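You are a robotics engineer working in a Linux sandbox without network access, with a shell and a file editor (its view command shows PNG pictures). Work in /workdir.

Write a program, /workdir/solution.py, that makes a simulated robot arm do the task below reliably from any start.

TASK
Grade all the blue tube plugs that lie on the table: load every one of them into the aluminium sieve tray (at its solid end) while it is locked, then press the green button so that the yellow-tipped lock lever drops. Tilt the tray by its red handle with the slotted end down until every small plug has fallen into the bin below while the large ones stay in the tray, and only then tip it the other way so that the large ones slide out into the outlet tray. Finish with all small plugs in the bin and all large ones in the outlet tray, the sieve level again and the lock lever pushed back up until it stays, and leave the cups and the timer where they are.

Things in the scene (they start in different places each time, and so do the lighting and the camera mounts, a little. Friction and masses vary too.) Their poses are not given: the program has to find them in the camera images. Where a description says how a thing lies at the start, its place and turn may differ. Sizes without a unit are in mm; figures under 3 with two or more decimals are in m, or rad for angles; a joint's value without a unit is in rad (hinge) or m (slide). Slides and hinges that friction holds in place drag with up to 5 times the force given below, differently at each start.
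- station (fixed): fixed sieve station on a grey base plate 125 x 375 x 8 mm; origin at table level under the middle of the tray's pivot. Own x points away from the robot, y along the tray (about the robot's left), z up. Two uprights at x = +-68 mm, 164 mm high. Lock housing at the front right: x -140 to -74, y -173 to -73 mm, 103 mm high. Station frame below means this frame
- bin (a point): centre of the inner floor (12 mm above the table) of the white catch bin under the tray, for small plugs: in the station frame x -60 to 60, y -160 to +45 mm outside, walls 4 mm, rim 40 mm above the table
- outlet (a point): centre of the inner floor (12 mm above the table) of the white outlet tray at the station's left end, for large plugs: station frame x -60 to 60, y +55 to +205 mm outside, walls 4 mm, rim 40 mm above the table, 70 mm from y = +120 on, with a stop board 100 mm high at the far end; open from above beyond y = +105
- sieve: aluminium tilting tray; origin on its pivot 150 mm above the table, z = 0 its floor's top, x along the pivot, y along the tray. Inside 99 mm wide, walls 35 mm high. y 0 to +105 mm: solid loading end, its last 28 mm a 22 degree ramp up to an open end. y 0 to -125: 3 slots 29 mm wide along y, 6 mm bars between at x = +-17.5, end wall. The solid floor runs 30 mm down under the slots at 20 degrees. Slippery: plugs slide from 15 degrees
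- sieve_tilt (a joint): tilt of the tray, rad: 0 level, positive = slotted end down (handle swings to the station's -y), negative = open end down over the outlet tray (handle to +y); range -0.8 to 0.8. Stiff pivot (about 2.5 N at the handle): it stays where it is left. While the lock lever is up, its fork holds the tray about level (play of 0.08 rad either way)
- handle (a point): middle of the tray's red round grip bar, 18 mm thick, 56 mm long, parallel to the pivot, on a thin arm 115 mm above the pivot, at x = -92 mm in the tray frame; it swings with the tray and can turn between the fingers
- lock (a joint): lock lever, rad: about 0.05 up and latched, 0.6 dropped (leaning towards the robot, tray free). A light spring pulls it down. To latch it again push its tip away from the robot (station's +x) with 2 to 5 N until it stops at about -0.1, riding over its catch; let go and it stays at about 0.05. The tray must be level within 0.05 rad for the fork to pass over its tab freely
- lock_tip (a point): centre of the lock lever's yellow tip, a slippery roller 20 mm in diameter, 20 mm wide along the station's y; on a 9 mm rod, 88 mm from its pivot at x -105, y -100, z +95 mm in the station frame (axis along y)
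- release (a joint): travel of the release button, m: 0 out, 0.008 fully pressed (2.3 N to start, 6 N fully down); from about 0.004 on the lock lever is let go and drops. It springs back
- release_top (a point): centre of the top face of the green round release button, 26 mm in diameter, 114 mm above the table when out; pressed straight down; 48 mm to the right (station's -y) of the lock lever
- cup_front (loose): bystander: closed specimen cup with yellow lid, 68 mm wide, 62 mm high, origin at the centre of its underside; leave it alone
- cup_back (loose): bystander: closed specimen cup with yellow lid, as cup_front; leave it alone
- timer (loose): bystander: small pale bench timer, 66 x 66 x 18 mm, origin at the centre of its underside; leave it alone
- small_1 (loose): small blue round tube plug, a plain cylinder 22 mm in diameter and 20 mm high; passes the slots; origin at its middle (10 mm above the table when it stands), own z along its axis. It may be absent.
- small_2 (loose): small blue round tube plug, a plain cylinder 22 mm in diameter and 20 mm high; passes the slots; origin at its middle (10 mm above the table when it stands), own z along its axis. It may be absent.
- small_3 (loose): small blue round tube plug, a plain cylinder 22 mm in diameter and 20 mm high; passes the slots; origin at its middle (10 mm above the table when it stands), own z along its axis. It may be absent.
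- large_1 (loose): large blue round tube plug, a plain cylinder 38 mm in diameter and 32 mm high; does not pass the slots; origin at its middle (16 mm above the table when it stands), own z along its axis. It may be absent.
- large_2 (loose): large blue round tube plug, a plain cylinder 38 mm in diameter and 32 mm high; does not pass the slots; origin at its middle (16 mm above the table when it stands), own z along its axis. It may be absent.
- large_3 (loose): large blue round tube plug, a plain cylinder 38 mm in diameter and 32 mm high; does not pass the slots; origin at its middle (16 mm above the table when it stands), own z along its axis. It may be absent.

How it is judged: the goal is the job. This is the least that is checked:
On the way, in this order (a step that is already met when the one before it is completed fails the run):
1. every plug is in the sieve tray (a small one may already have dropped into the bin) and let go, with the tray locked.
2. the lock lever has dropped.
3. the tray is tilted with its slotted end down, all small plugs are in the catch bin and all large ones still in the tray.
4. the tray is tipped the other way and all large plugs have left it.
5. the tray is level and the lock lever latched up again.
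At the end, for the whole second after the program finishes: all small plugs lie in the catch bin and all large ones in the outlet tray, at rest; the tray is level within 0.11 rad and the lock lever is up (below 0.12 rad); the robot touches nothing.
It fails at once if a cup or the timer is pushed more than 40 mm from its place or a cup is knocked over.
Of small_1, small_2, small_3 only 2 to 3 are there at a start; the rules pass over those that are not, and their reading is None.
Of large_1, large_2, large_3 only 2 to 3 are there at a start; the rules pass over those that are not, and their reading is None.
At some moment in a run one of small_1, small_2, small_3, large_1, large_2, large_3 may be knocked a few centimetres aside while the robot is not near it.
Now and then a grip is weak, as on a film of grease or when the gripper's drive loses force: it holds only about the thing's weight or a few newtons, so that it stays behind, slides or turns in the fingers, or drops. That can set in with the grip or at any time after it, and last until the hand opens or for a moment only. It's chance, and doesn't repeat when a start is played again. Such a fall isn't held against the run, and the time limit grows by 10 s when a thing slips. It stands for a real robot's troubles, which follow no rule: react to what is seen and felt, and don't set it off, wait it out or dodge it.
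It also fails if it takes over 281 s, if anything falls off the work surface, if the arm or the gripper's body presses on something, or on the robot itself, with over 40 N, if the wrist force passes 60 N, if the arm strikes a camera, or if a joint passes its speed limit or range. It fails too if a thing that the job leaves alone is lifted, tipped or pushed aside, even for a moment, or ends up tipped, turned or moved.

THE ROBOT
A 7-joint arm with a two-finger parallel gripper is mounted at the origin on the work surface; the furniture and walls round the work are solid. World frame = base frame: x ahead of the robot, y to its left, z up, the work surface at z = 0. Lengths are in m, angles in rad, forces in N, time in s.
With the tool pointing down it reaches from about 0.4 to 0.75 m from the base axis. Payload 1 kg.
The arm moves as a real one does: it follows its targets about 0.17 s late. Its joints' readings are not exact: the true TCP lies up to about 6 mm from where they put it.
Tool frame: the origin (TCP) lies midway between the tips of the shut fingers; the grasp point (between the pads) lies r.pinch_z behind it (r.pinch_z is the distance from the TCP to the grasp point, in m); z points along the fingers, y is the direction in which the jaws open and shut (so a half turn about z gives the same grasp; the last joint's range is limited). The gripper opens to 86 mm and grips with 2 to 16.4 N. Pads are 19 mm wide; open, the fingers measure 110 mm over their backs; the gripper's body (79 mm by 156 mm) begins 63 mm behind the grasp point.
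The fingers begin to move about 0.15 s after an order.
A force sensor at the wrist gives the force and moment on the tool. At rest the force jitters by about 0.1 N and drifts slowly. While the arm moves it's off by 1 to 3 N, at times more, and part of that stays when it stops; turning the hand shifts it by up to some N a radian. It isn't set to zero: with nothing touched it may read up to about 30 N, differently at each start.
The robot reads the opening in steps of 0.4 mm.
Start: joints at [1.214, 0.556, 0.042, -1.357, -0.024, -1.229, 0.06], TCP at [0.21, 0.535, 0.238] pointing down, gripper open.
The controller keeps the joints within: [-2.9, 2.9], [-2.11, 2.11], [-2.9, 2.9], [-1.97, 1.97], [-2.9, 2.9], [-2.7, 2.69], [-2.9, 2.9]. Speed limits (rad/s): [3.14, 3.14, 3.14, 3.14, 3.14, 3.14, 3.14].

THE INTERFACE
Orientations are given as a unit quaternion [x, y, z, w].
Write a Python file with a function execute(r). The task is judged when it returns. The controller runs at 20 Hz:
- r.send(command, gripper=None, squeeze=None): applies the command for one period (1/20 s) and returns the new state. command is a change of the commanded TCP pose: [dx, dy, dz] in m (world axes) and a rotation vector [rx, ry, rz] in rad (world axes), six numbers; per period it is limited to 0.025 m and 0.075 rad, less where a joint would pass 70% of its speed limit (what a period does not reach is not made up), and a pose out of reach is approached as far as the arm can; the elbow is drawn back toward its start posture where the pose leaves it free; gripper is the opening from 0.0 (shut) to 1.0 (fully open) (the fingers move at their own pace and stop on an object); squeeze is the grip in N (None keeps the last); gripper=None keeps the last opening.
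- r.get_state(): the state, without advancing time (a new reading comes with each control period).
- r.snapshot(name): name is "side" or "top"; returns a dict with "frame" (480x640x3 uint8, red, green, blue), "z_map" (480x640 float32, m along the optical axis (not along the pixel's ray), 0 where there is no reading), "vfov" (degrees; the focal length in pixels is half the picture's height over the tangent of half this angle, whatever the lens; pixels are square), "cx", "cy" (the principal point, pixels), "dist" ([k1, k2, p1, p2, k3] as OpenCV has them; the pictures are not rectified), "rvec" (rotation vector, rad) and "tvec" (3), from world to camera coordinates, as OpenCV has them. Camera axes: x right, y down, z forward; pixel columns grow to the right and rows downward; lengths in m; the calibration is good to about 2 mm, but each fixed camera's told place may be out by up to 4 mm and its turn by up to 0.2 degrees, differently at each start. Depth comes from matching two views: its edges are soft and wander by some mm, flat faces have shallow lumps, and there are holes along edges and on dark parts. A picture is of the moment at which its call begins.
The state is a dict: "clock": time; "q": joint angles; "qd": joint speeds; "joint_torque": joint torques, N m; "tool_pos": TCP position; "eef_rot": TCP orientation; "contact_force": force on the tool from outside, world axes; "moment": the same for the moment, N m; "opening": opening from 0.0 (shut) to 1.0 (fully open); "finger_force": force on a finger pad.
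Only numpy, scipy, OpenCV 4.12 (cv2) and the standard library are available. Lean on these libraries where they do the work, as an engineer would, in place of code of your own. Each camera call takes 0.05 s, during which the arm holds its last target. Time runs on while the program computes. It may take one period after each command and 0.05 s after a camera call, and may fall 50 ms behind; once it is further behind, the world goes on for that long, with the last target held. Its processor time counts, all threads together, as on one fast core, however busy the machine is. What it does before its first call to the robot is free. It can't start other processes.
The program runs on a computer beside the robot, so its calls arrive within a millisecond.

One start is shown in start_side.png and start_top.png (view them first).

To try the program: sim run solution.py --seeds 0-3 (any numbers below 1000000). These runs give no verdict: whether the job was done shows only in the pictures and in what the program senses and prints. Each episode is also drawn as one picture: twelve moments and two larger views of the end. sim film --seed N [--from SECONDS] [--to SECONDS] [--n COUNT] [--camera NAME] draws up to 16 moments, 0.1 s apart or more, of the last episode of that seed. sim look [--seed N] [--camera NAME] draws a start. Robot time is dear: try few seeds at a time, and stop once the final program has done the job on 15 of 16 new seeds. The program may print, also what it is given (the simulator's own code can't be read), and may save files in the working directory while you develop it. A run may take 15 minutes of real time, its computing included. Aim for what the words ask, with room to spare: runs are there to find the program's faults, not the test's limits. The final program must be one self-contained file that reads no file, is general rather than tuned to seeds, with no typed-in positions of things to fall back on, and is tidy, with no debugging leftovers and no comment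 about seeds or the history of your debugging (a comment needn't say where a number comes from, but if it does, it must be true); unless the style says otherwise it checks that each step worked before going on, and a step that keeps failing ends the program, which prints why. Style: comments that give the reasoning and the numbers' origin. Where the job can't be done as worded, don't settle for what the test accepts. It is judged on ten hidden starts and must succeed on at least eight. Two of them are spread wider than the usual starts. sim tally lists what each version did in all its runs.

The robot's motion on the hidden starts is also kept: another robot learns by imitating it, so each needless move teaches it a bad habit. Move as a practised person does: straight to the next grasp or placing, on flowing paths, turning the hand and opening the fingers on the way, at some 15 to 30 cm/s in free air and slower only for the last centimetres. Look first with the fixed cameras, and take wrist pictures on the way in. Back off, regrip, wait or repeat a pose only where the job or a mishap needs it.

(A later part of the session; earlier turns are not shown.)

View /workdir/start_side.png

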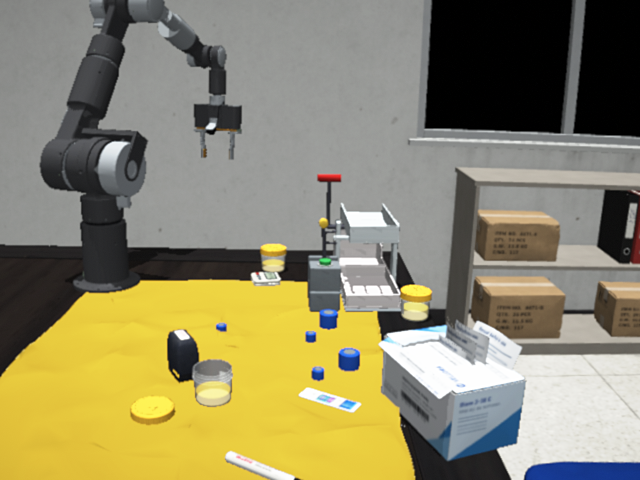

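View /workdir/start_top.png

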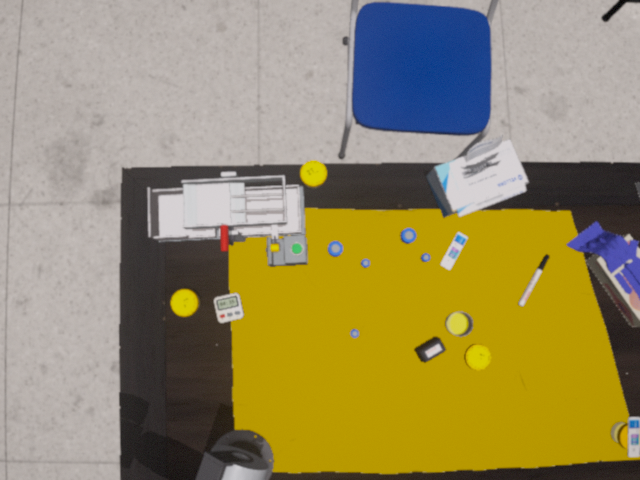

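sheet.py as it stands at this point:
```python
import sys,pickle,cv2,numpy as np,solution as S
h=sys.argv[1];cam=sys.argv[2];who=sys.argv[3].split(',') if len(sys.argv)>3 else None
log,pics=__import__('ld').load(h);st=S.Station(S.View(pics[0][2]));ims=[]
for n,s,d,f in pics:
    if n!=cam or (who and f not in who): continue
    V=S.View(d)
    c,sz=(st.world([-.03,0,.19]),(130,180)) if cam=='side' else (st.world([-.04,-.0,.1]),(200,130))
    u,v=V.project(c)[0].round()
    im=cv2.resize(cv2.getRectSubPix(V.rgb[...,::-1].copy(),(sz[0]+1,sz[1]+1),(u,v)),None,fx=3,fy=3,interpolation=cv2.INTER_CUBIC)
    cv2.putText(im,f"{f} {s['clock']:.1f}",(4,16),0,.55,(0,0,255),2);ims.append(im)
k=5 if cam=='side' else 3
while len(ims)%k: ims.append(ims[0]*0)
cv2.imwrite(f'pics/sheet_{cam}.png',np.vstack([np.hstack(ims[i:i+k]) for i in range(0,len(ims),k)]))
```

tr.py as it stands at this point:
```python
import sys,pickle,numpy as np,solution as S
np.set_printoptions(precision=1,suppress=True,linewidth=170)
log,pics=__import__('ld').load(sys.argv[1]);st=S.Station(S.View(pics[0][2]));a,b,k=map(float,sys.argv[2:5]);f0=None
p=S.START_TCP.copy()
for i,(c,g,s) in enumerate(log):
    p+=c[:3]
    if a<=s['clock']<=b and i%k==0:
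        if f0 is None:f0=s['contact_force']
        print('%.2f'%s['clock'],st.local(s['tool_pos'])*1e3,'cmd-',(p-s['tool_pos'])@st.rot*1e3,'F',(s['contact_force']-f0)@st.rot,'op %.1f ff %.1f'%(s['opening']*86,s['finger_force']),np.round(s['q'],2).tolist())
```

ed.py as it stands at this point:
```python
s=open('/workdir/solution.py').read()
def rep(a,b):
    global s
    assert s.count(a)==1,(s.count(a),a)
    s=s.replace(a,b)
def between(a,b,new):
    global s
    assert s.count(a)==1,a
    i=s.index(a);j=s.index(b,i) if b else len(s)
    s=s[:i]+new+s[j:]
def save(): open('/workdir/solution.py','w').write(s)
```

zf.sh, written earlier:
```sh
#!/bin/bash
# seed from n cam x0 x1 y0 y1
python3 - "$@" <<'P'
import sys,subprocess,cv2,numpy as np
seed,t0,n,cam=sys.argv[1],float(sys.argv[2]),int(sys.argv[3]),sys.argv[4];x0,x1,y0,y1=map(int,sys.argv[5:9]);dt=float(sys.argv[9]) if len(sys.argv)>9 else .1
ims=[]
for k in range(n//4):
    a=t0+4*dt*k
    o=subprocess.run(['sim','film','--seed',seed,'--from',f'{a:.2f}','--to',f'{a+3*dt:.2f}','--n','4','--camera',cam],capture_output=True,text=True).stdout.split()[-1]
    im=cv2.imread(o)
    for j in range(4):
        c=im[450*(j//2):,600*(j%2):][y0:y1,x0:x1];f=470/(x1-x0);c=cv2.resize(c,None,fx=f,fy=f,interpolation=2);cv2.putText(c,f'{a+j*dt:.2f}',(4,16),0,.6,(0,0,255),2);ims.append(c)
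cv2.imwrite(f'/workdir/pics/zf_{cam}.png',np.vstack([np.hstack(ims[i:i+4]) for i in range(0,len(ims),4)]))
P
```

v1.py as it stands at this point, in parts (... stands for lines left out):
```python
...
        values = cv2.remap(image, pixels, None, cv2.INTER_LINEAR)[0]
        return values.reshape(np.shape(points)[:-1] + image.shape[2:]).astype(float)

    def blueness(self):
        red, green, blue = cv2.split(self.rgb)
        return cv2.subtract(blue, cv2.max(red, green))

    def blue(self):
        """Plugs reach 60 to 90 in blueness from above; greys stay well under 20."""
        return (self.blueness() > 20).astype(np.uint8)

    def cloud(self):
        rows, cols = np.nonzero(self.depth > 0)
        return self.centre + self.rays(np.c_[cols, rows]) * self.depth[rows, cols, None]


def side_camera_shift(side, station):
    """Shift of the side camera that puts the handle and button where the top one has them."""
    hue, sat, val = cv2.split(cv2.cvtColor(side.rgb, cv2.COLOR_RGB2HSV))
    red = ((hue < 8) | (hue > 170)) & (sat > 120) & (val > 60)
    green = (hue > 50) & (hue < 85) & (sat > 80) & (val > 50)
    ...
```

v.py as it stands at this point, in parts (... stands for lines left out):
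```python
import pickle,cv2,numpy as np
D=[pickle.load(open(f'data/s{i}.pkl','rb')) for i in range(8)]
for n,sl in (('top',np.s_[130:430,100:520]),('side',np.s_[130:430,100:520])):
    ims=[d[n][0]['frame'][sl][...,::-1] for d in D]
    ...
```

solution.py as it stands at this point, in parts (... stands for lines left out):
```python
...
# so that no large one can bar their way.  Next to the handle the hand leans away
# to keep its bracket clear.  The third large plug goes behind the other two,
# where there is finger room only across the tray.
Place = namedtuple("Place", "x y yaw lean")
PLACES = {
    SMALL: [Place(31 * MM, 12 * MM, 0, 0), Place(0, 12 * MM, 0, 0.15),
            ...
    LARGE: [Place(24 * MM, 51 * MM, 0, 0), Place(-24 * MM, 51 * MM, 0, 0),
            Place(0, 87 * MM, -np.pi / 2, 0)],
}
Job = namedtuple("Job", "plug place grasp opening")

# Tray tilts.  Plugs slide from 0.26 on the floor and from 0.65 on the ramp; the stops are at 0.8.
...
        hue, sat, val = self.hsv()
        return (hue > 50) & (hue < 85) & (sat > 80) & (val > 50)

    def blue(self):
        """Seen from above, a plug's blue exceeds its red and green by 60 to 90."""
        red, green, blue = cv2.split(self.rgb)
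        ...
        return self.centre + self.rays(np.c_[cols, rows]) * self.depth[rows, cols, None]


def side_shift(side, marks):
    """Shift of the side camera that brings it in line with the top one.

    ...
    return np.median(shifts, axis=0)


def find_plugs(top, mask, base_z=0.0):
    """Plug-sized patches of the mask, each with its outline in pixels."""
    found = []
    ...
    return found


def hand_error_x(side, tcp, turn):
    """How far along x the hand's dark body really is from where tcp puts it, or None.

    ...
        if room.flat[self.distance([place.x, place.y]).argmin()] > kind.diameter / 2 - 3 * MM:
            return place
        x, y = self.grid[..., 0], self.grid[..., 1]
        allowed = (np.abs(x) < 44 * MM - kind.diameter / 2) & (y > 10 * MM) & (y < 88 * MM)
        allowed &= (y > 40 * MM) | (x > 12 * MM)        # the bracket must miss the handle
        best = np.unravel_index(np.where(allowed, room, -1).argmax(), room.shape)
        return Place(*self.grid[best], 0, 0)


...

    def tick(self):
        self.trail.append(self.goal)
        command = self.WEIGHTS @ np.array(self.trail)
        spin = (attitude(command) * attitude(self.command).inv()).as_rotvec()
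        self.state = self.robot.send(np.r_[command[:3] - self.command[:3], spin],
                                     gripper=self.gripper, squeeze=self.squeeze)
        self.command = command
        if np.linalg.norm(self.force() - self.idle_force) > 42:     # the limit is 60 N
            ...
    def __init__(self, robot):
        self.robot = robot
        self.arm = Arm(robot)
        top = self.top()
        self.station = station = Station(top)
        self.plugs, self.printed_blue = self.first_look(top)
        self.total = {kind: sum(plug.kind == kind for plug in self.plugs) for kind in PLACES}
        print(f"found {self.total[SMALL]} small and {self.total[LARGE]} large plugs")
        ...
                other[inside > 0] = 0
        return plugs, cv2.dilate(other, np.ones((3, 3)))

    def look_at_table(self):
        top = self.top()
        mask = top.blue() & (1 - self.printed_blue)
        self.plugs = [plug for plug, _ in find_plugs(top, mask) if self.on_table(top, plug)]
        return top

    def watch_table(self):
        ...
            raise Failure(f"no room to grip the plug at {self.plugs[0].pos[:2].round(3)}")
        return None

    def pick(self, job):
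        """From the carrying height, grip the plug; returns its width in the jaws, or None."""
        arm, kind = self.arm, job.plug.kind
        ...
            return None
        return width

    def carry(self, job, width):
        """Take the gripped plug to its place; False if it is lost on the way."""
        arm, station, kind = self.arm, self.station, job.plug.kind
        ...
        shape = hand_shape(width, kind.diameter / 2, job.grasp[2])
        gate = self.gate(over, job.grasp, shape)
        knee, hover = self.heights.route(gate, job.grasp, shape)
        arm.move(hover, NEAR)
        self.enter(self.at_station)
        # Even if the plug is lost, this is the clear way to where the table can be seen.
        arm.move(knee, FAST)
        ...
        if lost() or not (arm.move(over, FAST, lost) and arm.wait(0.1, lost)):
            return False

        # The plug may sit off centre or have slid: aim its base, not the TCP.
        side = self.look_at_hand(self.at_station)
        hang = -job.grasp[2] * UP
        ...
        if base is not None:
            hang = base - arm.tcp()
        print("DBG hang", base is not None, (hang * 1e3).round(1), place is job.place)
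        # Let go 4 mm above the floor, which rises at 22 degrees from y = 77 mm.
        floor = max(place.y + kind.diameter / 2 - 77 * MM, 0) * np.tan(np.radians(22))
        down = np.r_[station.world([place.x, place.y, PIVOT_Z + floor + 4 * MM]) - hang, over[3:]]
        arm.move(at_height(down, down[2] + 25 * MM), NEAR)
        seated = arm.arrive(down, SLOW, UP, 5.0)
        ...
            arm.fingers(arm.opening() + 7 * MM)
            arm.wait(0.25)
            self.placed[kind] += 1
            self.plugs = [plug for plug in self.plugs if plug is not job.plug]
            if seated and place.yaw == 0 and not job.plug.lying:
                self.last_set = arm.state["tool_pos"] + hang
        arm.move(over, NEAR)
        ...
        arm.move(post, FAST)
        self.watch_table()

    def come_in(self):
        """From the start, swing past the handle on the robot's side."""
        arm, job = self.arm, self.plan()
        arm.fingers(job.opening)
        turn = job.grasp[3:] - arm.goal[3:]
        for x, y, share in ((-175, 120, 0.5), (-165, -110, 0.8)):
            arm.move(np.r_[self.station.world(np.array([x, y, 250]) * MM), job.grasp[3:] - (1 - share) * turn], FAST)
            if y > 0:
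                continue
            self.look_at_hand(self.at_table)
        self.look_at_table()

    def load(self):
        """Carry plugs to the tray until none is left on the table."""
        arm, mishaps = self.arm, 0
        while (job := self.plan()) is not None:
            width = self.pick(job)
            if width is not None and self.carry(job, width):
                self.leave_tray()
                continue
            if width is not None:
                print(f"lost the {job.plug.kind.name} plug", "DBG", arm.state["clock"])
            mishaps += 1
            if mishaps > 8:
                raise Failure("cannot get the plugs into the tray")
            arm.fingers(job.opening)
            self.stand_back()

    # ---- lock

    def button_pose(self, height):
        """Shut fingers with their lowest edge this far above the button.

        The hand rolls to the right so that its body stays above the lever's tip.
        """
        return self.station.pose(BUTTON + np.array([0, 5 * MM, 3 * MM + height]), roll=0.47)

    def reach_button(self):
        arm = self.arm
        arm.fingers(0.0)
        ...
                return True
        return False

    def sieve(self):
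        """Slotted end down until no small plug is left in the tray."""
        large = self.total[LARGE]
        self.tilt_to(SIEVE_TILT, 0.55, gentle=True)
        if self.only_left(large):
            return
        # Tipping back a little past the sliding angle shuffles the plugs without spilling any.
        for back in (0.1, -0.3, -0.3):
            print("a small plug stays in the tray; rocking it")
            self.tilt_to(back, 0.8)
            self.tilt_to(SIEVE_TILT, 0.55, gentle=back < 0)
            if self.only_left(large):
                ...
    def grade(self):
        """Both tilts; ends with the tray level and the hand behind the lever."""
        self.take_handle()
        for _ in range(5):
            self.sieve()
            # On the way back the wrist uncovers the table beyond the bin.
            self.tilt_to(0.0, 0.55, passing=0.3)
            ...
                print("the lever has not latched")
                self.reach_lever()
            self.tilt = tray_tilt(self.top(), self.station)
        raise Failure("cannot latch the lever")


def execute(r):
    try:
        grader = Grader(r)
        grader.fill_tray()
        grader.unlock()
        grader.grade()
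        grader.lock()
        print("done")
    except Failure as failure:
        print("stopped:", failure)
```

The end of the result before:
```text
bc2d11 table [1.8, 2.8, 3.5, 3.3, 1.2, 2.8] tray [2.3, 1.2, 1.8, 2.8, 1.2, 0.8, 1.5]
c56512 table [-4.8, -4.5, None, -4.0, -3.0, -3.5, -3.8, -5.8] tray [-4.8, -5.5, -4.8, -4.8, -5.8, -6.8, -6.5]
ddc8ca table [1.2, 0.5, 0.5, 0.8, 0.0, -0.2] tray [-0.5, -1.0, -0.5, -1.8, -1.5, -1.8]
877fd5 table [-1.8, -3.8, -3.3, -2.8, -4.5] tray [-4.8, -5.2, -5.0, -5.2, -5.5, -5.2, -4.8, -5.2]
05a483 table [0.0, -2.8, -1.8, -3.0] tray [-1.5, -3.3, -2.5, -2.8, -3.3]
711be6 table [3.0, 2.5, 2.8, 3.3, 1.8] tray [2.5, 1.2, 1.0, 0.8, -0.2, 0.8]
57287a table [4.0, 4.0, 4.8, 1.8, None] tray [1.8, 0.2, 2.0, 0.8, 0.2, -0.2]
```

```bash
cd /workdir; python3 sheet.py bc2d11 top look_at_tray; python3 tr.py bc2d11 40.3 42.4 2 | cut -c1-100
```

View /workdir/pics/sheet_top.png

```text
40.31 [-44.9 -93.  230.4] cmd- [10.2 43.6 -2.4] F [0. 0. 0.] op 37.9 ff 14.0 [-0.15, 0.53, -0.03, -1
40.41 [-38.5 -65.5 231. ] cmd- [ 6.  44.5 -3. ] F [-0.5  0.2  0.8] op 37.9 ff 14.0 [-0.09, 0.54, -0.
40.51 [-35.  -37.3 231.3] cmd- [ 4.6 44.4 -3.3] F [-1.   0.4  1.2] op 37.9 ff 14.0 [-0.03, 0.54, -0.
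40.66 [-31.2   4.2 231.4] cmd- [ 2.6 25.6 -3.6] F [-0.3  1.3  0.9] op 37.9 ff 14.0 [0.06, 0.55, -0.0
40.76 [-30.2  20.6 231.2] cmd- [ 2.4 20.3 -6.6] F [-1.3 -0.   0.4] op 37.9 ff 14.0 [0.1, 0.55, -0.09
40.86 [-29.8  34.2 229.4] cmd- [  2.3   8.8 -14.5] F [-0.9  1.8  1.6] op 37.9 ff 14.0 [0.12, 0.56, -
40.96 [-26.1  42.  224.8] cmd- [ -1.4   1.  -23.1] F [0.7 0.9 1.5] op 37.9 ff 14.0 [0.14, 0.57, -0.1
41.06 [-25.7  42.2 213.8] cmd- [ -1.8   0.8 -23.5] F [-1.2  0.6  0.9] op 37.9 ff 14.0 [0.14, 0.58, -
41.16 [-27.5  41.4 199.4] cmd- [  0.    1.6 -17.9] F [-0.5 -0.4  0.4] op 37.9 ff 14.0 [0.14, 0.59, -
41.26 [-26.5  39.7 190.6] cmd- [ -1.    3.3 -15.8] F [ 0.3 -2.9  2.3] op 37.9 ff 14.0 [0.14, 0.6, -0
41.36 [-28.   43.5 180.9] cmd- [ 0.5 -0.5 -9.3] F [-0.9 -3.3  9.2] op 37.9 ff 20.4 [0.14, 0.61, -0.0
41.46 [-27.1  39.7 179.4] cmd- [-0.8  3.8  1.5] F [-1.6 -4.8  8.3] op 37.9 ff 20.5 [0.13, 0.61, -0.0
41.56 [-26.8  39.6 180.1] cmd- [-1.1  3.9  0.8] F [-1.7 -3.8 11. ] op 41.1 ff 5.3 [0.13, 0.61, -0.09
41.66 [-26.9  38.9 180.4] cmd- [-1.1  4.6  0.7] F [-1.8 -4.4 12.7] op 44.4 ff 6.4 [0.13, 0.61, -0.09
41.76 [-27.1  38.5 180.4] cmd- [-0.8  4.9  4.6] F [-1.4 -4.5 10.8] op 44.8 ff 5.5 [0.13, 0.61, -0.08
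41.86 [-27.9  41.2 181.4] cmd- [ 0.1  2.1 15. ] F [ 0.2 -2.7  7.2] op 44.8 ff 3.4 [0.13, 0.61, -0.08
41.96 [-33.1  45.  184. ] cmd- [ 5.3 -3.9 28.5] F [-1.3  0.9 -0.6] op 44.8 ff 0.0 [0.12, 0.6, -0.07,
42.06 [-30.9  45.  198.9] cmd- [  1.9 -15.1  25.1] F [-0.8  1.1  1.6] op 40.8 ff 0.0 [0.12, 0.59, -0
42.16 [-29.2  37.  214.1] cmd- [ -2.  -30.   13.7] F [0.1 2.  1.1] op 24.9 ff 0.0 [0.09, 0.57, -0.05
42.26 [-30.9  20.4 221.6] cmd- [ -3.3 -41.3   6.4] F [-0.6  1.5  1.4] op 7.2 ff 0.0 [0.03, 0.55, -0.
42.36 [-33.7  -5.3 224.3] cmd- [ -3.5 -44.    3.7] F [-1.4  0.4  0.9] op 0.7 ff 0.0 [-0.06, 0.55, -0
```

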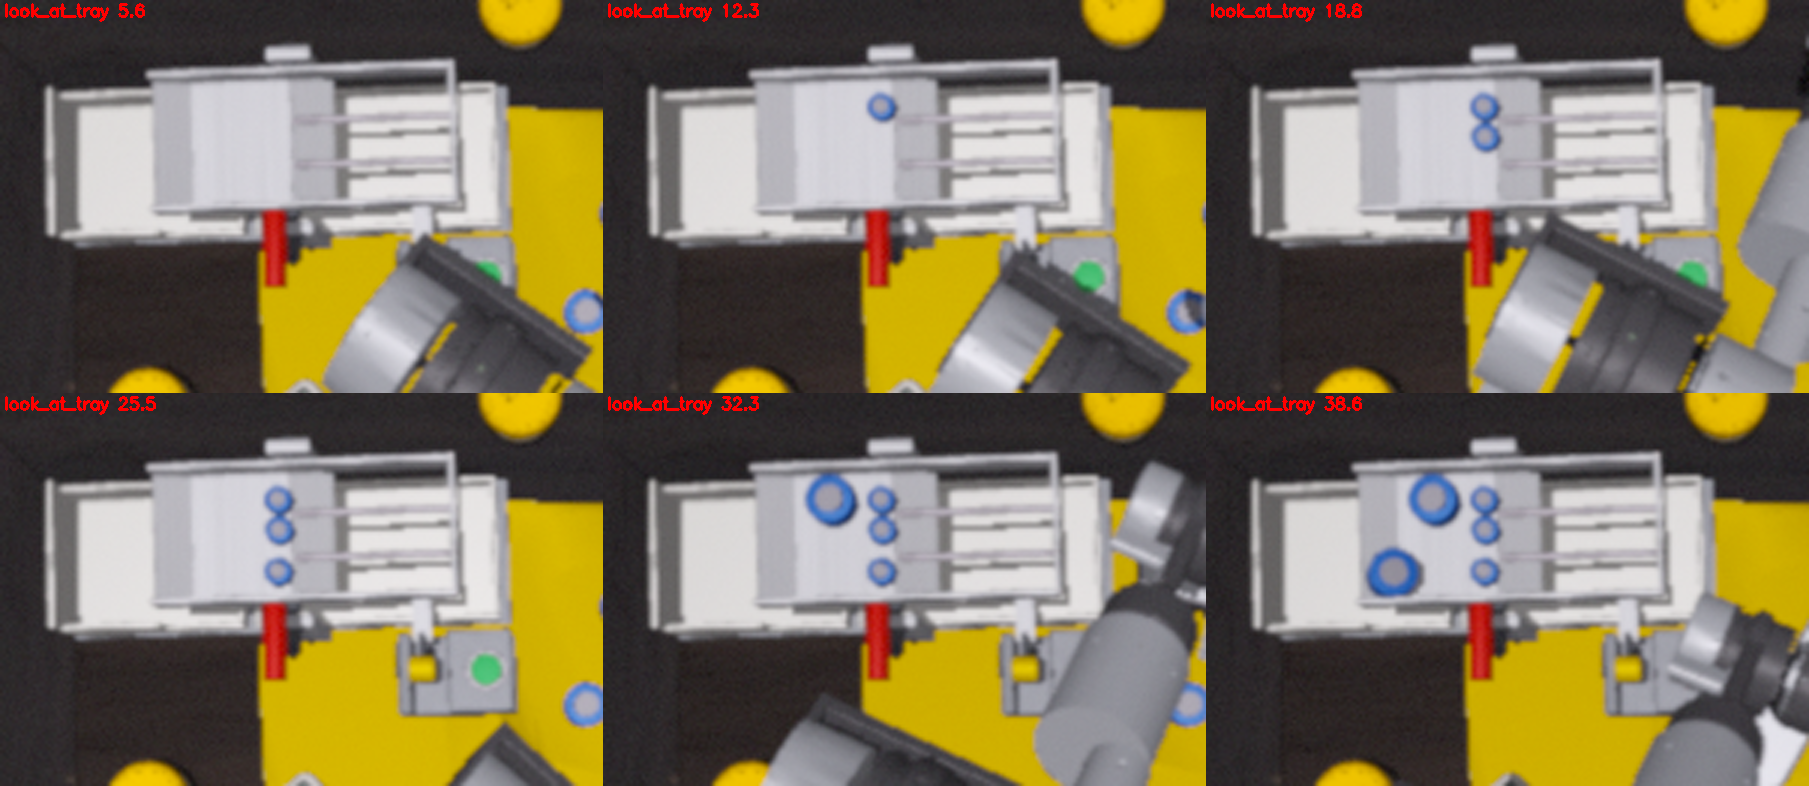

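```bash
cd /workdir; python3 tr.py bc2d11 34.2 36.3 1 | cut -c1-100; ./zf.sh 3 34.6 12 side 280 390 130 250
```

View /workdir/pics/zf_side.png

```text
34.21 [-31.5  10.6 230.7] cmd- [-0.3 28.7 -2.9] F [0. 0. 0.] op 37.9 ff 14.0 [-0.03, 0.51, 0.08, -1.
34.26 [-31.5  19.8 230.6] cmd- [-0.1 26.3 -3.8] F [-1.3 -0.4 -1.2] op 37.9 ff 14.0 [-0.01, 0.51, 0.0
34.31 [-31.3  26.2 230.5] cmd- [ 0.2 23.8 -5.9] F [-0.5 -1.9 -1. ] op 37.9 ff 14.0 [-0.0, 0.51, 0.08
34.36 [-31.2  32.9 230.1] cmd- [ 0.8 18.7 -9.6] F [-1.  -2.  -0.6] op 37.9 ff 14.0 [0.01, 0.51, 0.08
34.41 [-30.7  40.2 229.7] cmd- [  1.3  11.8 -14.9] F [-2.1 -1.5 -1. ] op 37.9 ff 14.0 [0.02, 0.51, 0
34.46 [-29.6  45.7 228.7] cmd- [  1.4   6.3 -20.6] F [-1.6 -0.3  0.6] op 37.9 ff 14.0 [0.03, 0.51, 0
34.51 [-28.4  48.5 225. ] cmd- [  1.2   3.5 -23.6] F [-1.  -0.2  1.1] op 37.9 ff 14.0 [0.04, 0.52, 0
34.56 [-27.9  49.8 218.5] cmd- [  1.5   2.3 -23.3] F [-0.8 -1.2 -0.3] op 37.9 ff 14.0 [0.04, 0.53, 0
34.61 [-27.8  51.  211. ] cmd- [  1.7   1.  -21. ] F [-0.9 -1.4 -0.3] op 37.9 ff 14.0 [0.04, 0.54, 0
34.66 [-27.3  52.7 203.8] cmd- [  1.4  -0.7 -18.4] F [-0.6 -1.4 -0.6] op 37.9 ff 14.0 [0.04, 0.55, 0
34.71 [-26.7  54.1 197.4] cmd- [  0.9  -2.1 -16.2] F [-1.1 -0.9 -0.9] op 37.9 ff 14.0 [0.04, 0.56, 0
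34.76 [-26.4  54.2 191.8] cmd- [  0.6  -2.2 -14.3] F [-1.5 -0.9 -1.1] op 37.9 ff 14.0 [0.05, 0.56, 0
34.81 [-26.2  53.3 187.1] cmd- [  0.3  -1.2 -12.6] F [-1.2 -0.9 -0.2] op 37.9 ff 14.0 [0.05, 0.57, 0
34.86 [-26.   52.3 182.9] cmd- [  0.2  -0.2 -10.5] F [-1.  -1.2 -0.5] op 37.9 ff 14.0 [0.05, 0.58, 0
34.91 [-26.   51.8 179.4] cmd- [ 0.1  0.2 -8.1] F [-0.8 -1.1  0.1] op 37.9 ff 14.0 [0.05, 0.58, 0.07
34.96 [-25.9  51.8 176.5] cmd- [ 0.1  0.2 -5.8] F [-1.  -1.  -0.3] op 37.9 ff 14.0 [0.05, 0.58, 0.07
35.01 [-25.9  51.9 174.5] cmd- [ 0.1  0.2 -3.8] F [-1.1 -1.  -1. ] op 37.9 ff 14.0 [0.05, 0.59, 0.07
35.06 [-25.9  52.1 173.1] cmd- [ 0.  -0.  -2.5] F [-1.5 -0.9 -0.6] op 37.9 ff 14.0 [0.05, 0.59, 0.07
35.11 [-25.8  52.1 172.4] cmd- [-0.  -0.  -1.8] F [-1.  -1.2 -0.4] op 37.9 ff 14.0 [0.05, 0.59, 0.07
35.16 [-25.7  52.1 172. ] cmd- [-0.1 -0.1 -1.4] F [-1.4 -1.3 -0.4] op 37.9 ff 14.0 [0.05, 0.59, 0.07
35.21 [-25.6  52.2 171.9] cmd- [-0.2 -0.1 -1.2] F [-1.2 -1.5 -0.2] op 41.5 ff 0.0 [0.06, 0.59, 0.06,
35.26 [-25.5  52.2 171.8] cmd- [-0.3 -0.2 -1.2] F [-1.2 -1.2  0. ] op 43.7 ff 0.0 [0.06, 0.59, 0.06,
35.31 [-25.7  52.3 171.7] cmd- [-0.2 -0.2 -0.8] F [-1.4 -1.3  0.2] op 44.4 ff 0.0 [0.06, 0.59, 0.06,
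35.36 [-25.8  52.3 171.5] cmd- [-0.2 -0.3  0.5] F [-1.2 -1.3  0.1] op 44.8 ff 0.0 [0.06, 0.59, 0.06,
35.41 [-26.   52.3 171.5] cmd- [-0.3 -0.3  3.3] F [-1.2 -1.1  0.1] op 44.8 ff 0.0 [0.06, 0.59, 0.06,
35.46 [-26.   52.3 171.6] cmd- [-0.7 -0.3  7.9] F [-1.2 -1.2 -0. ] op 44.8 ff 0.0 [0.06, 0.59, 0.06,
35.51 [-27.2  52.3 171.7] cmd- [-0.3 -0.3 14.7] F [-1.2 -1.2  0.2] op 44.8 ff 0.0 [0.06, 0.59, 0.06,
35.56 [-30.   52.1 171.9] cmd- [ 1.8 -0.1 22.9] F [-1.3 -1.  -0.5] op 44.8 ff 0.0 [0.06, 0.59, 0.06,
35.61 [-31.8  52.1 174.8] cmd- [ 2.6 -0.5 29.1] F [-2.2 -1.6 -2.1] op 44.8 ff 0.0 [0.06, 0.59, 0.06,
35.66 [-31.4  52.  182.1] cmd- [ 1.5 -2.  30.1] F [-1.1 -1.6 -0.5] op 44.8 ff 0.0 [0.06, 0.58, 0.06,
35.71 [-30.2  51.9 191.7] cmd- [-0.2 -5.8 27.4] F [ 0.  -1.7  0.4] op 44.8 ff 0.0 [0.06, 0.57, 0.06,
35.76 [-30.   51.8 200.8] cmd- [ -0.7 -12.6  23.1] F [-0.7 -1.4  0.4] op 48.7 ff 0.0 [0.06, 0.56, 0.
35.81 [-30.6  50.7 208.2] cmd- [  0.1 -21.3  18.4] F [-0.7 -0.3  0.5] op 56.3 ff 0.0 [0.06, 0.55, 0.
35.86 [-31.1  46.  214.4] cmd- [  1.  -28.7  13.3] F [-1.4 -0.9 -0.9] op 62.4 ff 0.0 [0.05, 0.54, 0.
35.91 [-31.2  38.3 219.3] cmd- [  1.7 -34.4   8.7] F [-1.3  0.4  0.8] op 64.6 ff 0.0 [0.03, 0.53, 0.
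35.96 [-31.1  29.2 222.3] cmd- [  2.2 -39.    5.7] F [-1.4  0.4  1.5] op 65.7 ff 0.0 [0.01, 0.53, 0.
36.01 [-31.   18.7 224. ] cmd- [  2.7 -42.2   4. ] F [-0.5  0.4  0.8] op 65.7 ff 0.0 [-0.01, 0.53, 0
36.06 [-30.5   6.7 225. ] cmd- [  2.9 -44.    3. ] F [-0.6 -0.1  1.5] op 66.1 ff 0.0 [-0.04, 0.52, 0
36.11 [-30.1  -6.5 225.5] cmd- [  3.1 -44.5   2.5] F [-1.2  0.   0.1] op 66.1 ff 0.0 [-0.06, 0.52, 0
36.21 [-29.4 -33.4 226.9] cmd- [  2.8 -31.3   1.1] F [-0.6 -2.1  0.6] op 66.1 ff 0.0 [-0.12, 0.52, 0
36.26 [-29.3 -43.4 227.9] cmd- [  2.3 -34.5   0.1] F [-1.2 -1.2  0.7] op 66.1 ff 0.0 [-0.14, 0.52, 0
```

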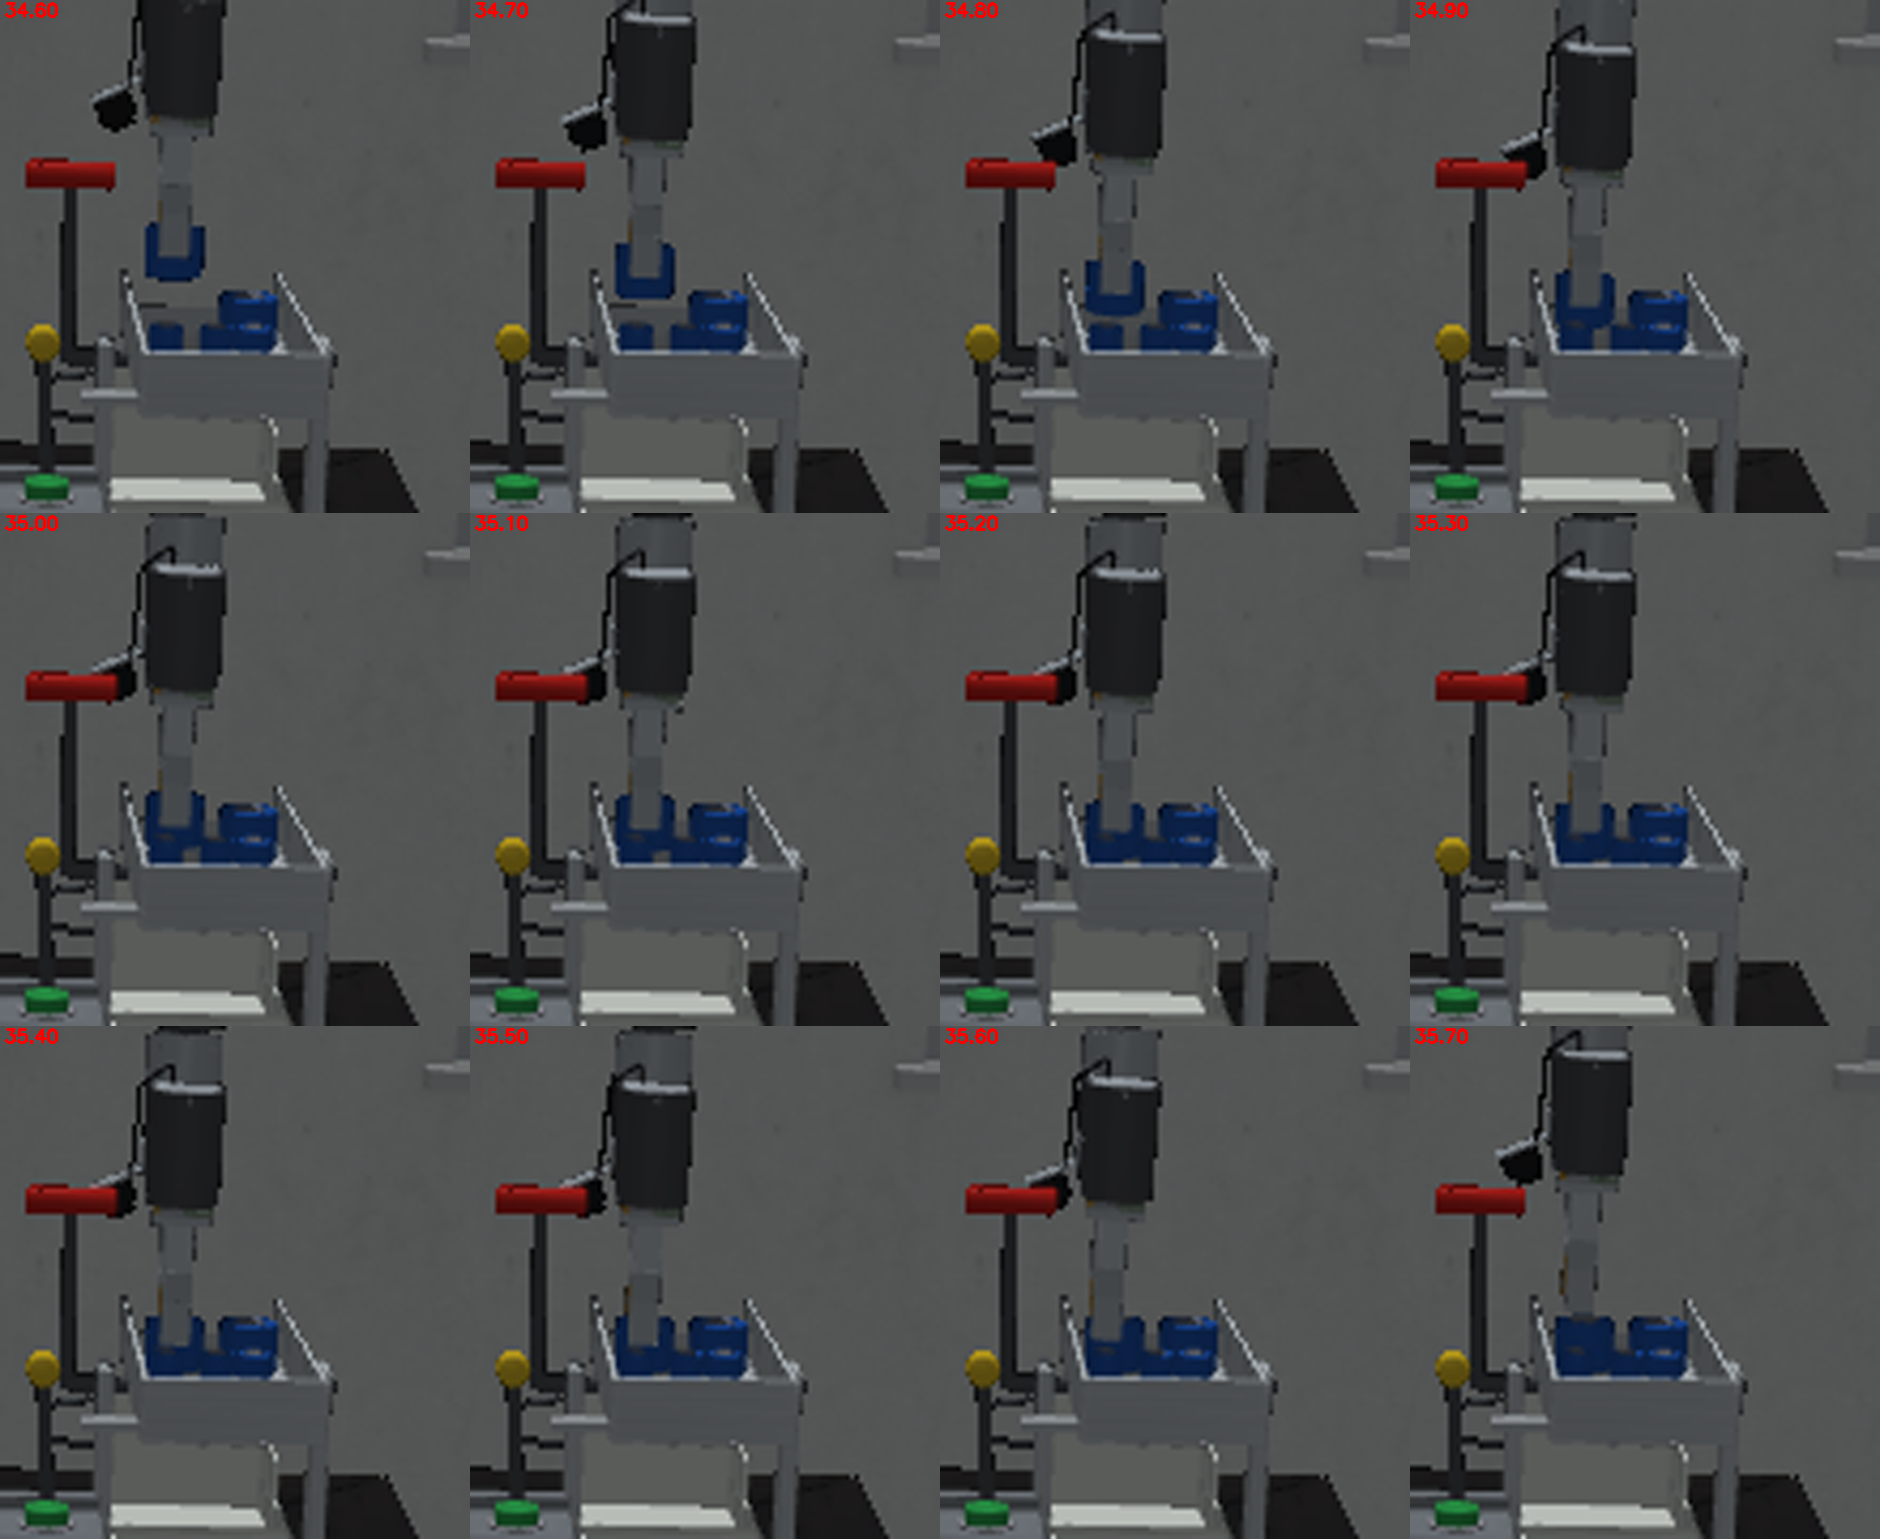

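```bash
cd /workdir; python3 - <<'E'
from ed import *
# places
between("Place = namedtuple","Job = namedtuple",'''Place = namedtuple("Place", "x y yaw lean drop", defaults=(0.0, 0.0, 4 * MM))
PLACES = {
    SMALL: [Place(31 * MM, 12 * MM), Place(0.0, 12 * MM, lean=0.15), Place(-31 * MM, 12 * MM, lean=0.45)],
    LARGE: [Place(24 * MM, 51 * MM), Place(-24 * MM, 51 * MM), Place(0.0, 87 * MM, yaw=-np.pi / 2)],
}
''')
rep("        return Place(*self.grid[best], 0, 0)","        # There may be no finger room here, so keep the fingertips above the other plugs.\n        return Place(*self.grid[best], drop=LARGE.height + 3 * MM - kind.grip_z)")
rep("allowed = (np.abs(x) < 44 * MM - kind.diameter / 2) & (y > 10 * MM) & (y < 88 * MM)\n        allowed &= (y > 40 * MM) | (x > 12 * MM) ","allowed = (np.abs(x) < 45 * MM - kind.diameter / 2) & (y > 10 * MM) & (y < 86 * MM)\n        allowed &= (y > 35 * MM) | (x > 12 * MM) ")
rep("        # Let go 4 mm above the floor, which rises at 22 degrees from y = 77 mm.","        # The floor rises at 22 degrees from y = 77 mm (given).")
rep("PIVOT_Z + floor + 4 * MM]","PIVOT_Z + floor + place.drop]")
# blue
between("    def blue(self):","    def cloud",'''    def blueness(self):
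        red, green, blue = cv2.split(self.rgb)
        return cv2.subtract(blue, cv2.max(red, green))

    def blue(self):
        """Seen from above, a plug's blue exceeds its red and green by 60 to 90."""
        return (self.blueness() > 20).astype(np.uint8)

    def hides(self, point, radius):
        """Whether something 0.2 m nearer (the arm) covers part of that disc; dark parts give no depth."""
        col, row = self.project(point)[0].astype(int)
        half = int(radius / self.pixel_size(point))
        patch = self.depth[max(row - half, 0):row + half + 1, max(col - half, 0):col + half + 1]
        return np.mean(patch < self.rot[2] @ (point - self.centre) - 0.2) > 0.2

''')
between("    def cloud","def side_shift",'''    def cloud(self):
        rows, cols = np.nonzero(self.depth > 0)
        return self.centre + self.rays(np.c_[cols, rows]) * self.depth[rows, cols, None]


''')
between("def find_plugs","def hand_error_x",'''def plug_outlines(mask, scale):
    """Centre, width (m) and outline of each plug-sized patch; touching plugs are split."""
    for contour in cv2.findContours(mask, cv2.RETR_EXTERNAL, cv2.CHAIN_APPROX_SIMPLE)[0]:
        hull = cv2.convexHull(contour)
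        # Contours run through pixel centres, and the threshold trims the blurred rim.
        narrow, wide = (np.sort(cv2.minAreaRect(hull)[1]) + 1.5) * scale
        if narrow < 14 * MM or wide > 125 * MM:
            continue
        if wide < 52 * MM and wide < 1.6 * narrow:
            moments = cv2.moments(hull)
            yield np.array([moments["m10"], moments["m01"]]) / moments["m00"], (narrow + wide) / 2, hull
            continue
        patch = cv2.drawContours(np.zeros_like(mask), [contour], 0, 1, cv2.FILLED)
        while (inside := cv2.distanceTransform(patch, cv2.DIST_L2, 5)).max() * scale > 8 * MM:
            _, radius, _, peak = cv2.minMaxLoc(inside)
            core = np.argwhere(inside > 0.85 * radius)[:, ::-1]
            centre = core[np.linalg.norm(core - peak, axis=1) < radius].mean(axis=0)
            outline = cv2.ellipse2Poly(peak, (round(radius),) * 2, 0, 0, 360, 20)
            yield centre, 2 * radius * scale, outline
            cv2.circle(patch, peak, round(radius) + 1, 0, cv2.FILLED)


def find_plugs(top, mask, base_z=0.0):
    """The plugs in the mask, if they stand at base_z, each with its outline in pixels."""
    scale = top.pixel_size(np.r_[top.centre[:2], base_z + LARGE.height / 2])
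    found = []
    for centre, width, outline in plug_outlines(mask, scale):
        kind = LARGE if width > (SMALL.diameter + LARGE.diameter) / 2 else SMALL
        # A standing plug shows a grey spot in the middle of its top.
        lying = cv2.getRectSubPix(mask, (2, 2), tuple(centre), patchType=cv2.CV_32F).mean() > 0.9
        # The lit top face outweighs the dark side in the patch.
        x, y, _ = top.on_plane(centre, base_z + 0.75 * kind.height)
        found.append((Plug(kind, np.array([x, y, base_z + kind.height / 2]), lying), outline))
    return found


def plug_from_side(side, plug):
    """The plug where the side camera now has it, if it is within 2 cm and seen whole, or None."""
    kind, scale = plug.kind, side.pixel_size(plug.pos)
    # Looking down by some 25 degrees, a standing plug covers about 1.3 times its side face.
    area = 1.3 * kind.diameter * kind.height / scale ** 2
    for centre in blobs(side.blue(), 0.7 * area, 1.3 * area):
        pos = side.on_plane(centre, plug.pos[2])
        if np.linalg.norm(pos - plug.pos) < 20 * MM:
            return plug._replace(pos=pos)
    return None


''')
rep('''        self.plugs = [plug for plug, _ in find_plugs(top, mask) if self.on_table(top, plug)]
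        return top''','''        hidden = [plug for plug in self.plugs if top.hides(plug.pos, plug.kind.diameter / 2)]
        self.plugs = hidden + [plug for plug, _ in find_plugs(top, mask) if self.on_table(top, plug)
                               and all(np.linalg.norm(plug.pos - old.pos) > 20 * MM for old in hidden)]
        return top''')
rep('''    def look_at_table(self):
''','''    def look_at_table(self):
        """Update the plugs on the table; those behind the arm keep their last place."""
''')
# tick clipping
between("        command = self.WEIGHTS @","        spin = (",'''        step = self.WEIGHTS @ np.array(self.trail) - self.command
        # Stay within the controller's 25 mm and 0.075 rad, as it forgets what it clips.
        step /= max(np.linalg.norm(step[:3]) / (24 * MM), np.linalg.norm(step[3:]) / 0.07, 1.0)
        command = self.command + step
''')
rep("np.r_[command[:3] - self.command[:3], spin],\n                                     gripper","np.r_[step[:3], spin], gripper")
# pick / carry / load
between("    def pick(self","    def carry(self",'''    def approach(self, job):
        """From the carrying height to just above the plug."""
        arm = self.arm
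        arm.fingers(job.opening)
        self.enter(self.at_table)
        knee, hover = self.heights.route(arm.pose(), job.grasp, hand_shape(job.opening))
        arm.move(knee, FAST)
        arm.move(hover, FAST)
        self.look_at_hand(self.at_table)

    def grip(self, job):
        """Go down and shut the jaws; returns the plug's width in them, or None."""
        arm, kind = self.arm, job.plug.kind
        arm.move(at_height(job.grasp, kind.height + 15 * MM), NEAR)
        if not arm.arrive(job.grasp, SLOW, UP, 8.0):
            print("the fingers met something on the way down")
            return None
        width = arm.close()
        print("DBG grip", round(arm.state["clock"], 1), kind.name, job.plug.lying, round(width * 1e3, 1), (self.station.local(job.grasp[:3]) * 1e3).round(), job.grasp[3:].round(2))
        if width < 0.6 * kind.diameter:
            print(f"missed the {kind.name} plug")
            return None
        return width

    def retake(self, job):
        """After a slip near the table, find the plug from above it; a new job, or None."""
        arm = self.arm
        arm.fingers(job.opening)
        self.enter(self.at_table)
        arm.move(at_height(job.grasp, max(75 * MM, arm.tcp()[2])), NEAR)
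        sights = []
        for _ in range(2):
            arm.wait(0.25)
            sights.append(plug_from_side(self.side(self.at_table), job.plug))
        if None in sights or np.linalg.norm(sights[0].pos - sights[1].pos) > 2 * MM:
            return None
        grasp = np.r_[sights[1].pos[:2], job.grasp[2:]]
        print("DBG retake", ((grasp - job.grasp)[:2] * 1e3).round(1))
        if not self.heights.clearance(grasp[None], hand_shape(job.opening))[0]:
            return None
        return job._replace(plug=sights[1], grasp=grasp)

''')
between("        arm.move(hover, NEAR)\n        self.enter(self.at_station)","        # The plug may sit off",'''        if not arm.move(hover, NEAR, lost):
            return False
        self.enter(self.at_station)
        if not (all(arm.move(pose, FAST, lost) for pose in (knee, gate, over)) and arm.wait(0.1, lost)):
            return False

''')
rep("            self.plugs = [plug for plug in self.plugs if plug is not job.plug]\n","")
between("    def come_in","    # ---- lock",'''    def come_in(self):
        """From the start, swing past the handle on the robot's side."""
        arm, job = self.arm, self.plan()
        arm.fingers(job.opening)
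        start, turn = arm.goal[3:], job.grasp[3:] - arm.goal[3:]
        arm.move(np.r_[self.station.world([-175 * MM, 120 * MM, 0.25]), start + 0.5 * turn], FAST)
        arm.move(np.r_[self.station.world([-165 * MM, -110 * MM, 0.25]), start + 0.8 * turn], FAST)
        self.look_at_hand(self.at_table)
        self.look_at_table()

    def fetch(self, job):
        """Bring one plug into the tray; False if it has to be looked for again."""
        self.approach(job)
        self.plugs = [plug for plug in self.plugs if plug is not job.plug]
        for _ in range(3):
            width = self.grip(job)
            if width is None:
                return False
            if self.carry(job, width):
                return True
            print(f"the {job.plug.kind.name} plug has slipped from the fingers", "DBG", self.arm.state["clock"], self.station.local(self.arm.tcp()).round(3))
            if self.arm.tcp()[2] > 100 * MM or (job := self.retake(job)) is None:
                return False
        return False

    def load(self):
        """Carry plugs to the tray until none is left on the table."""
        mishaps = 0
        while (job := self.plan()) is not None:
            if self.fetch(job):
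                self.leave_tray()
                continue
            mishaps += 1
            if mishaps > 8:
                raise Failure("cannot get the plugs into the tray")
            self.stand_back()

''')
rep("    def sieve(self):","    def sieve(self, first):")
rep('''        self.tilt_to(SIEVE_TILT, 0.55, gentle=True)
''','''        if first:
            self.tilt_to(SIEVE_TILT, 0.55, gentle=True)
        else:
            # With the large plugs already at the end wall a brisk tilt is safe, and
            # the steeper chute drops a small one further from the bin's end.
            self.tilt_to(0.65, 1.1)
''')
rep("        for _ in range(5):\n            self.sieve()","        for attempt in range(6):\n            self.sieve(first=attempt == 0)")
rep('''                self.top()
                return
''','''                return
''')
rep('''        raise Failure("cannot latch the lever")
''','''        raise Failure("cannot latch the lever")

    def wait_for_rest(self):
        """A plug that landed on its side can roll about in the outlet for some time."""
        before = [view.blueness() for view in (self.top(), self.side(self.at_station))]
        for _ in range(60):
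            self.arm.wait(0.4)
            now = [view.blueness() for view in (self.top(), self.side(self.at_station))]
            # An edge moving by half a pixel (about 1 mm) changes the blueness by 30.
            print("DBG rest", [np.count_nonzero(cv2.absdiff(a, b) > 30) for a, b in zip(before, now)])
            if all(np.count_nonzero(cv2.absdiff(a, b) > 30) < 4 for a, b in zip(before, now)):
                return
            before = now
        raise Failure("a plug does not come to rest")
''')
rep("        grader.lock()\n","        grader.lock()\n        grader.wait_for_rest()\n")
save()
E
cat > off2.py <<'E'
import pickle,time,numpy as np,cv2,solution as S,ld
np.set_printoptions(precision=1,suppress=True,linewidth=150)
class R:
    def __init__(s,d):s.d=d
    def get_state(s):return s.d['state']
    def snapshot(s,n):return s.d[n][0]
for i in range(8):
    d=pickle.load(open(f'data/s{i}.pkl','rb'));t=time.time();g=S.Grader(R(d));t1=time.time();g.look_at_table();t2=time.time();V=g.side(g.at_table)
    print(round(t1-t,3),round(t2-t1,3),len(g.plugs),[(lambda q:q and (q.pos-p.pos)[:2]*1e3)(S.plug_from_side(V,p)) for p in g.plugs])
    a,b=[S.View(d['top'][k]).blueness() for k in (0,1)];c,e=[S.View(d['side'][k]).blueness() for k in (0,1)];print(cv2.absdiff(a,b).max(),cv2.absdiff(c,e).max())
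for h in ('bc2d11','c56512'):
    log,pics=ld.load(h);st=S.Station(S.View(pics[0][2]))
    for n,s,d,f in [p for p in pics if p[3]=='look_at_tray'][-1:]:
        V=S.View(d);t=time.time();print([(p.kind.name,p.lying,st.local(p.pos)[:2]*1e3) for p,_ in S.find_plugs(V,V.blue(),.15) if np.linalg.norm(st.local(p.pos)[:2])<.12],time.time()-t)
E
python3 off2.py
```

```text
found 2 small and 3 large plugs
0.107 0.001 5 [array([ 1.1, -0. ]), array([-0. ,  0.6]), array([ 0.4, -2.6]), None, None]
9 3
found 2 small and 2 large plugs
0.087 0.001 4 [array([-0.8, -0.8]), array([-0.9,  0.7]), array([ 0.8, -0.4]), None]
8 3
found 2 small and 3 large plugs
0.091 0.001 5 [None, array([-0. ,  0.4]), array([0.5, 0.7]), array([-0. , -2.2]), array([-0.1, -0. ])]
8 5
found 3 small and 3 large plugs
0.094 0.001 6 [array([ 0.3, -0.4]), array([-0.8,  0.4]), None, None, array([-0. , -2.1]), None]
9 4
found 3 small and 3 large plugs
0.09 0.001 6 [array([ 0.1, -1.6]), array([-0.9, -0. ]), None, None, array([0.1, 0.4]), None]
7 5
found 2 small and 2 large plugs
0.084 0.001 4 [None, None, array([0.6, 0.2]), array([-0. , -0.2])]
9 4
found 2 small and 3 large plugs
0.088 0.001 5 [array([ 0.1, -0.8]), array([ 0. , -1.5]), None, array([0.7, 8. ]), None]
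7 5
found 3 small and 2 large plugs
0.09 0.001 5 [None, array([-0.2, -0.8]), array([-0.1, -1.6]), None, None]
9 3
[('small', np.False_, array([-33.9,  11.3])), ('large', np.False_, array([-35.5,  81.1])), ('small', np.False_, array([22.5, 12. ])), ('small', np.False_, array([-1.7, 11. ])), ('large', np.False_, array([21.2, 50.4]))] 0.007238864898681641
[('small', np.False_, array([-31.6,  12.4])), ('large', np.False_, array([-24.2,  52.3])), ('small', np.False_, array([ 0.4, 12.3])), ('small', np.False_, array([30.8, 15. ])), ('large', np.False_, array([23.8, 49.8]))] 0.0013642311096191406
```

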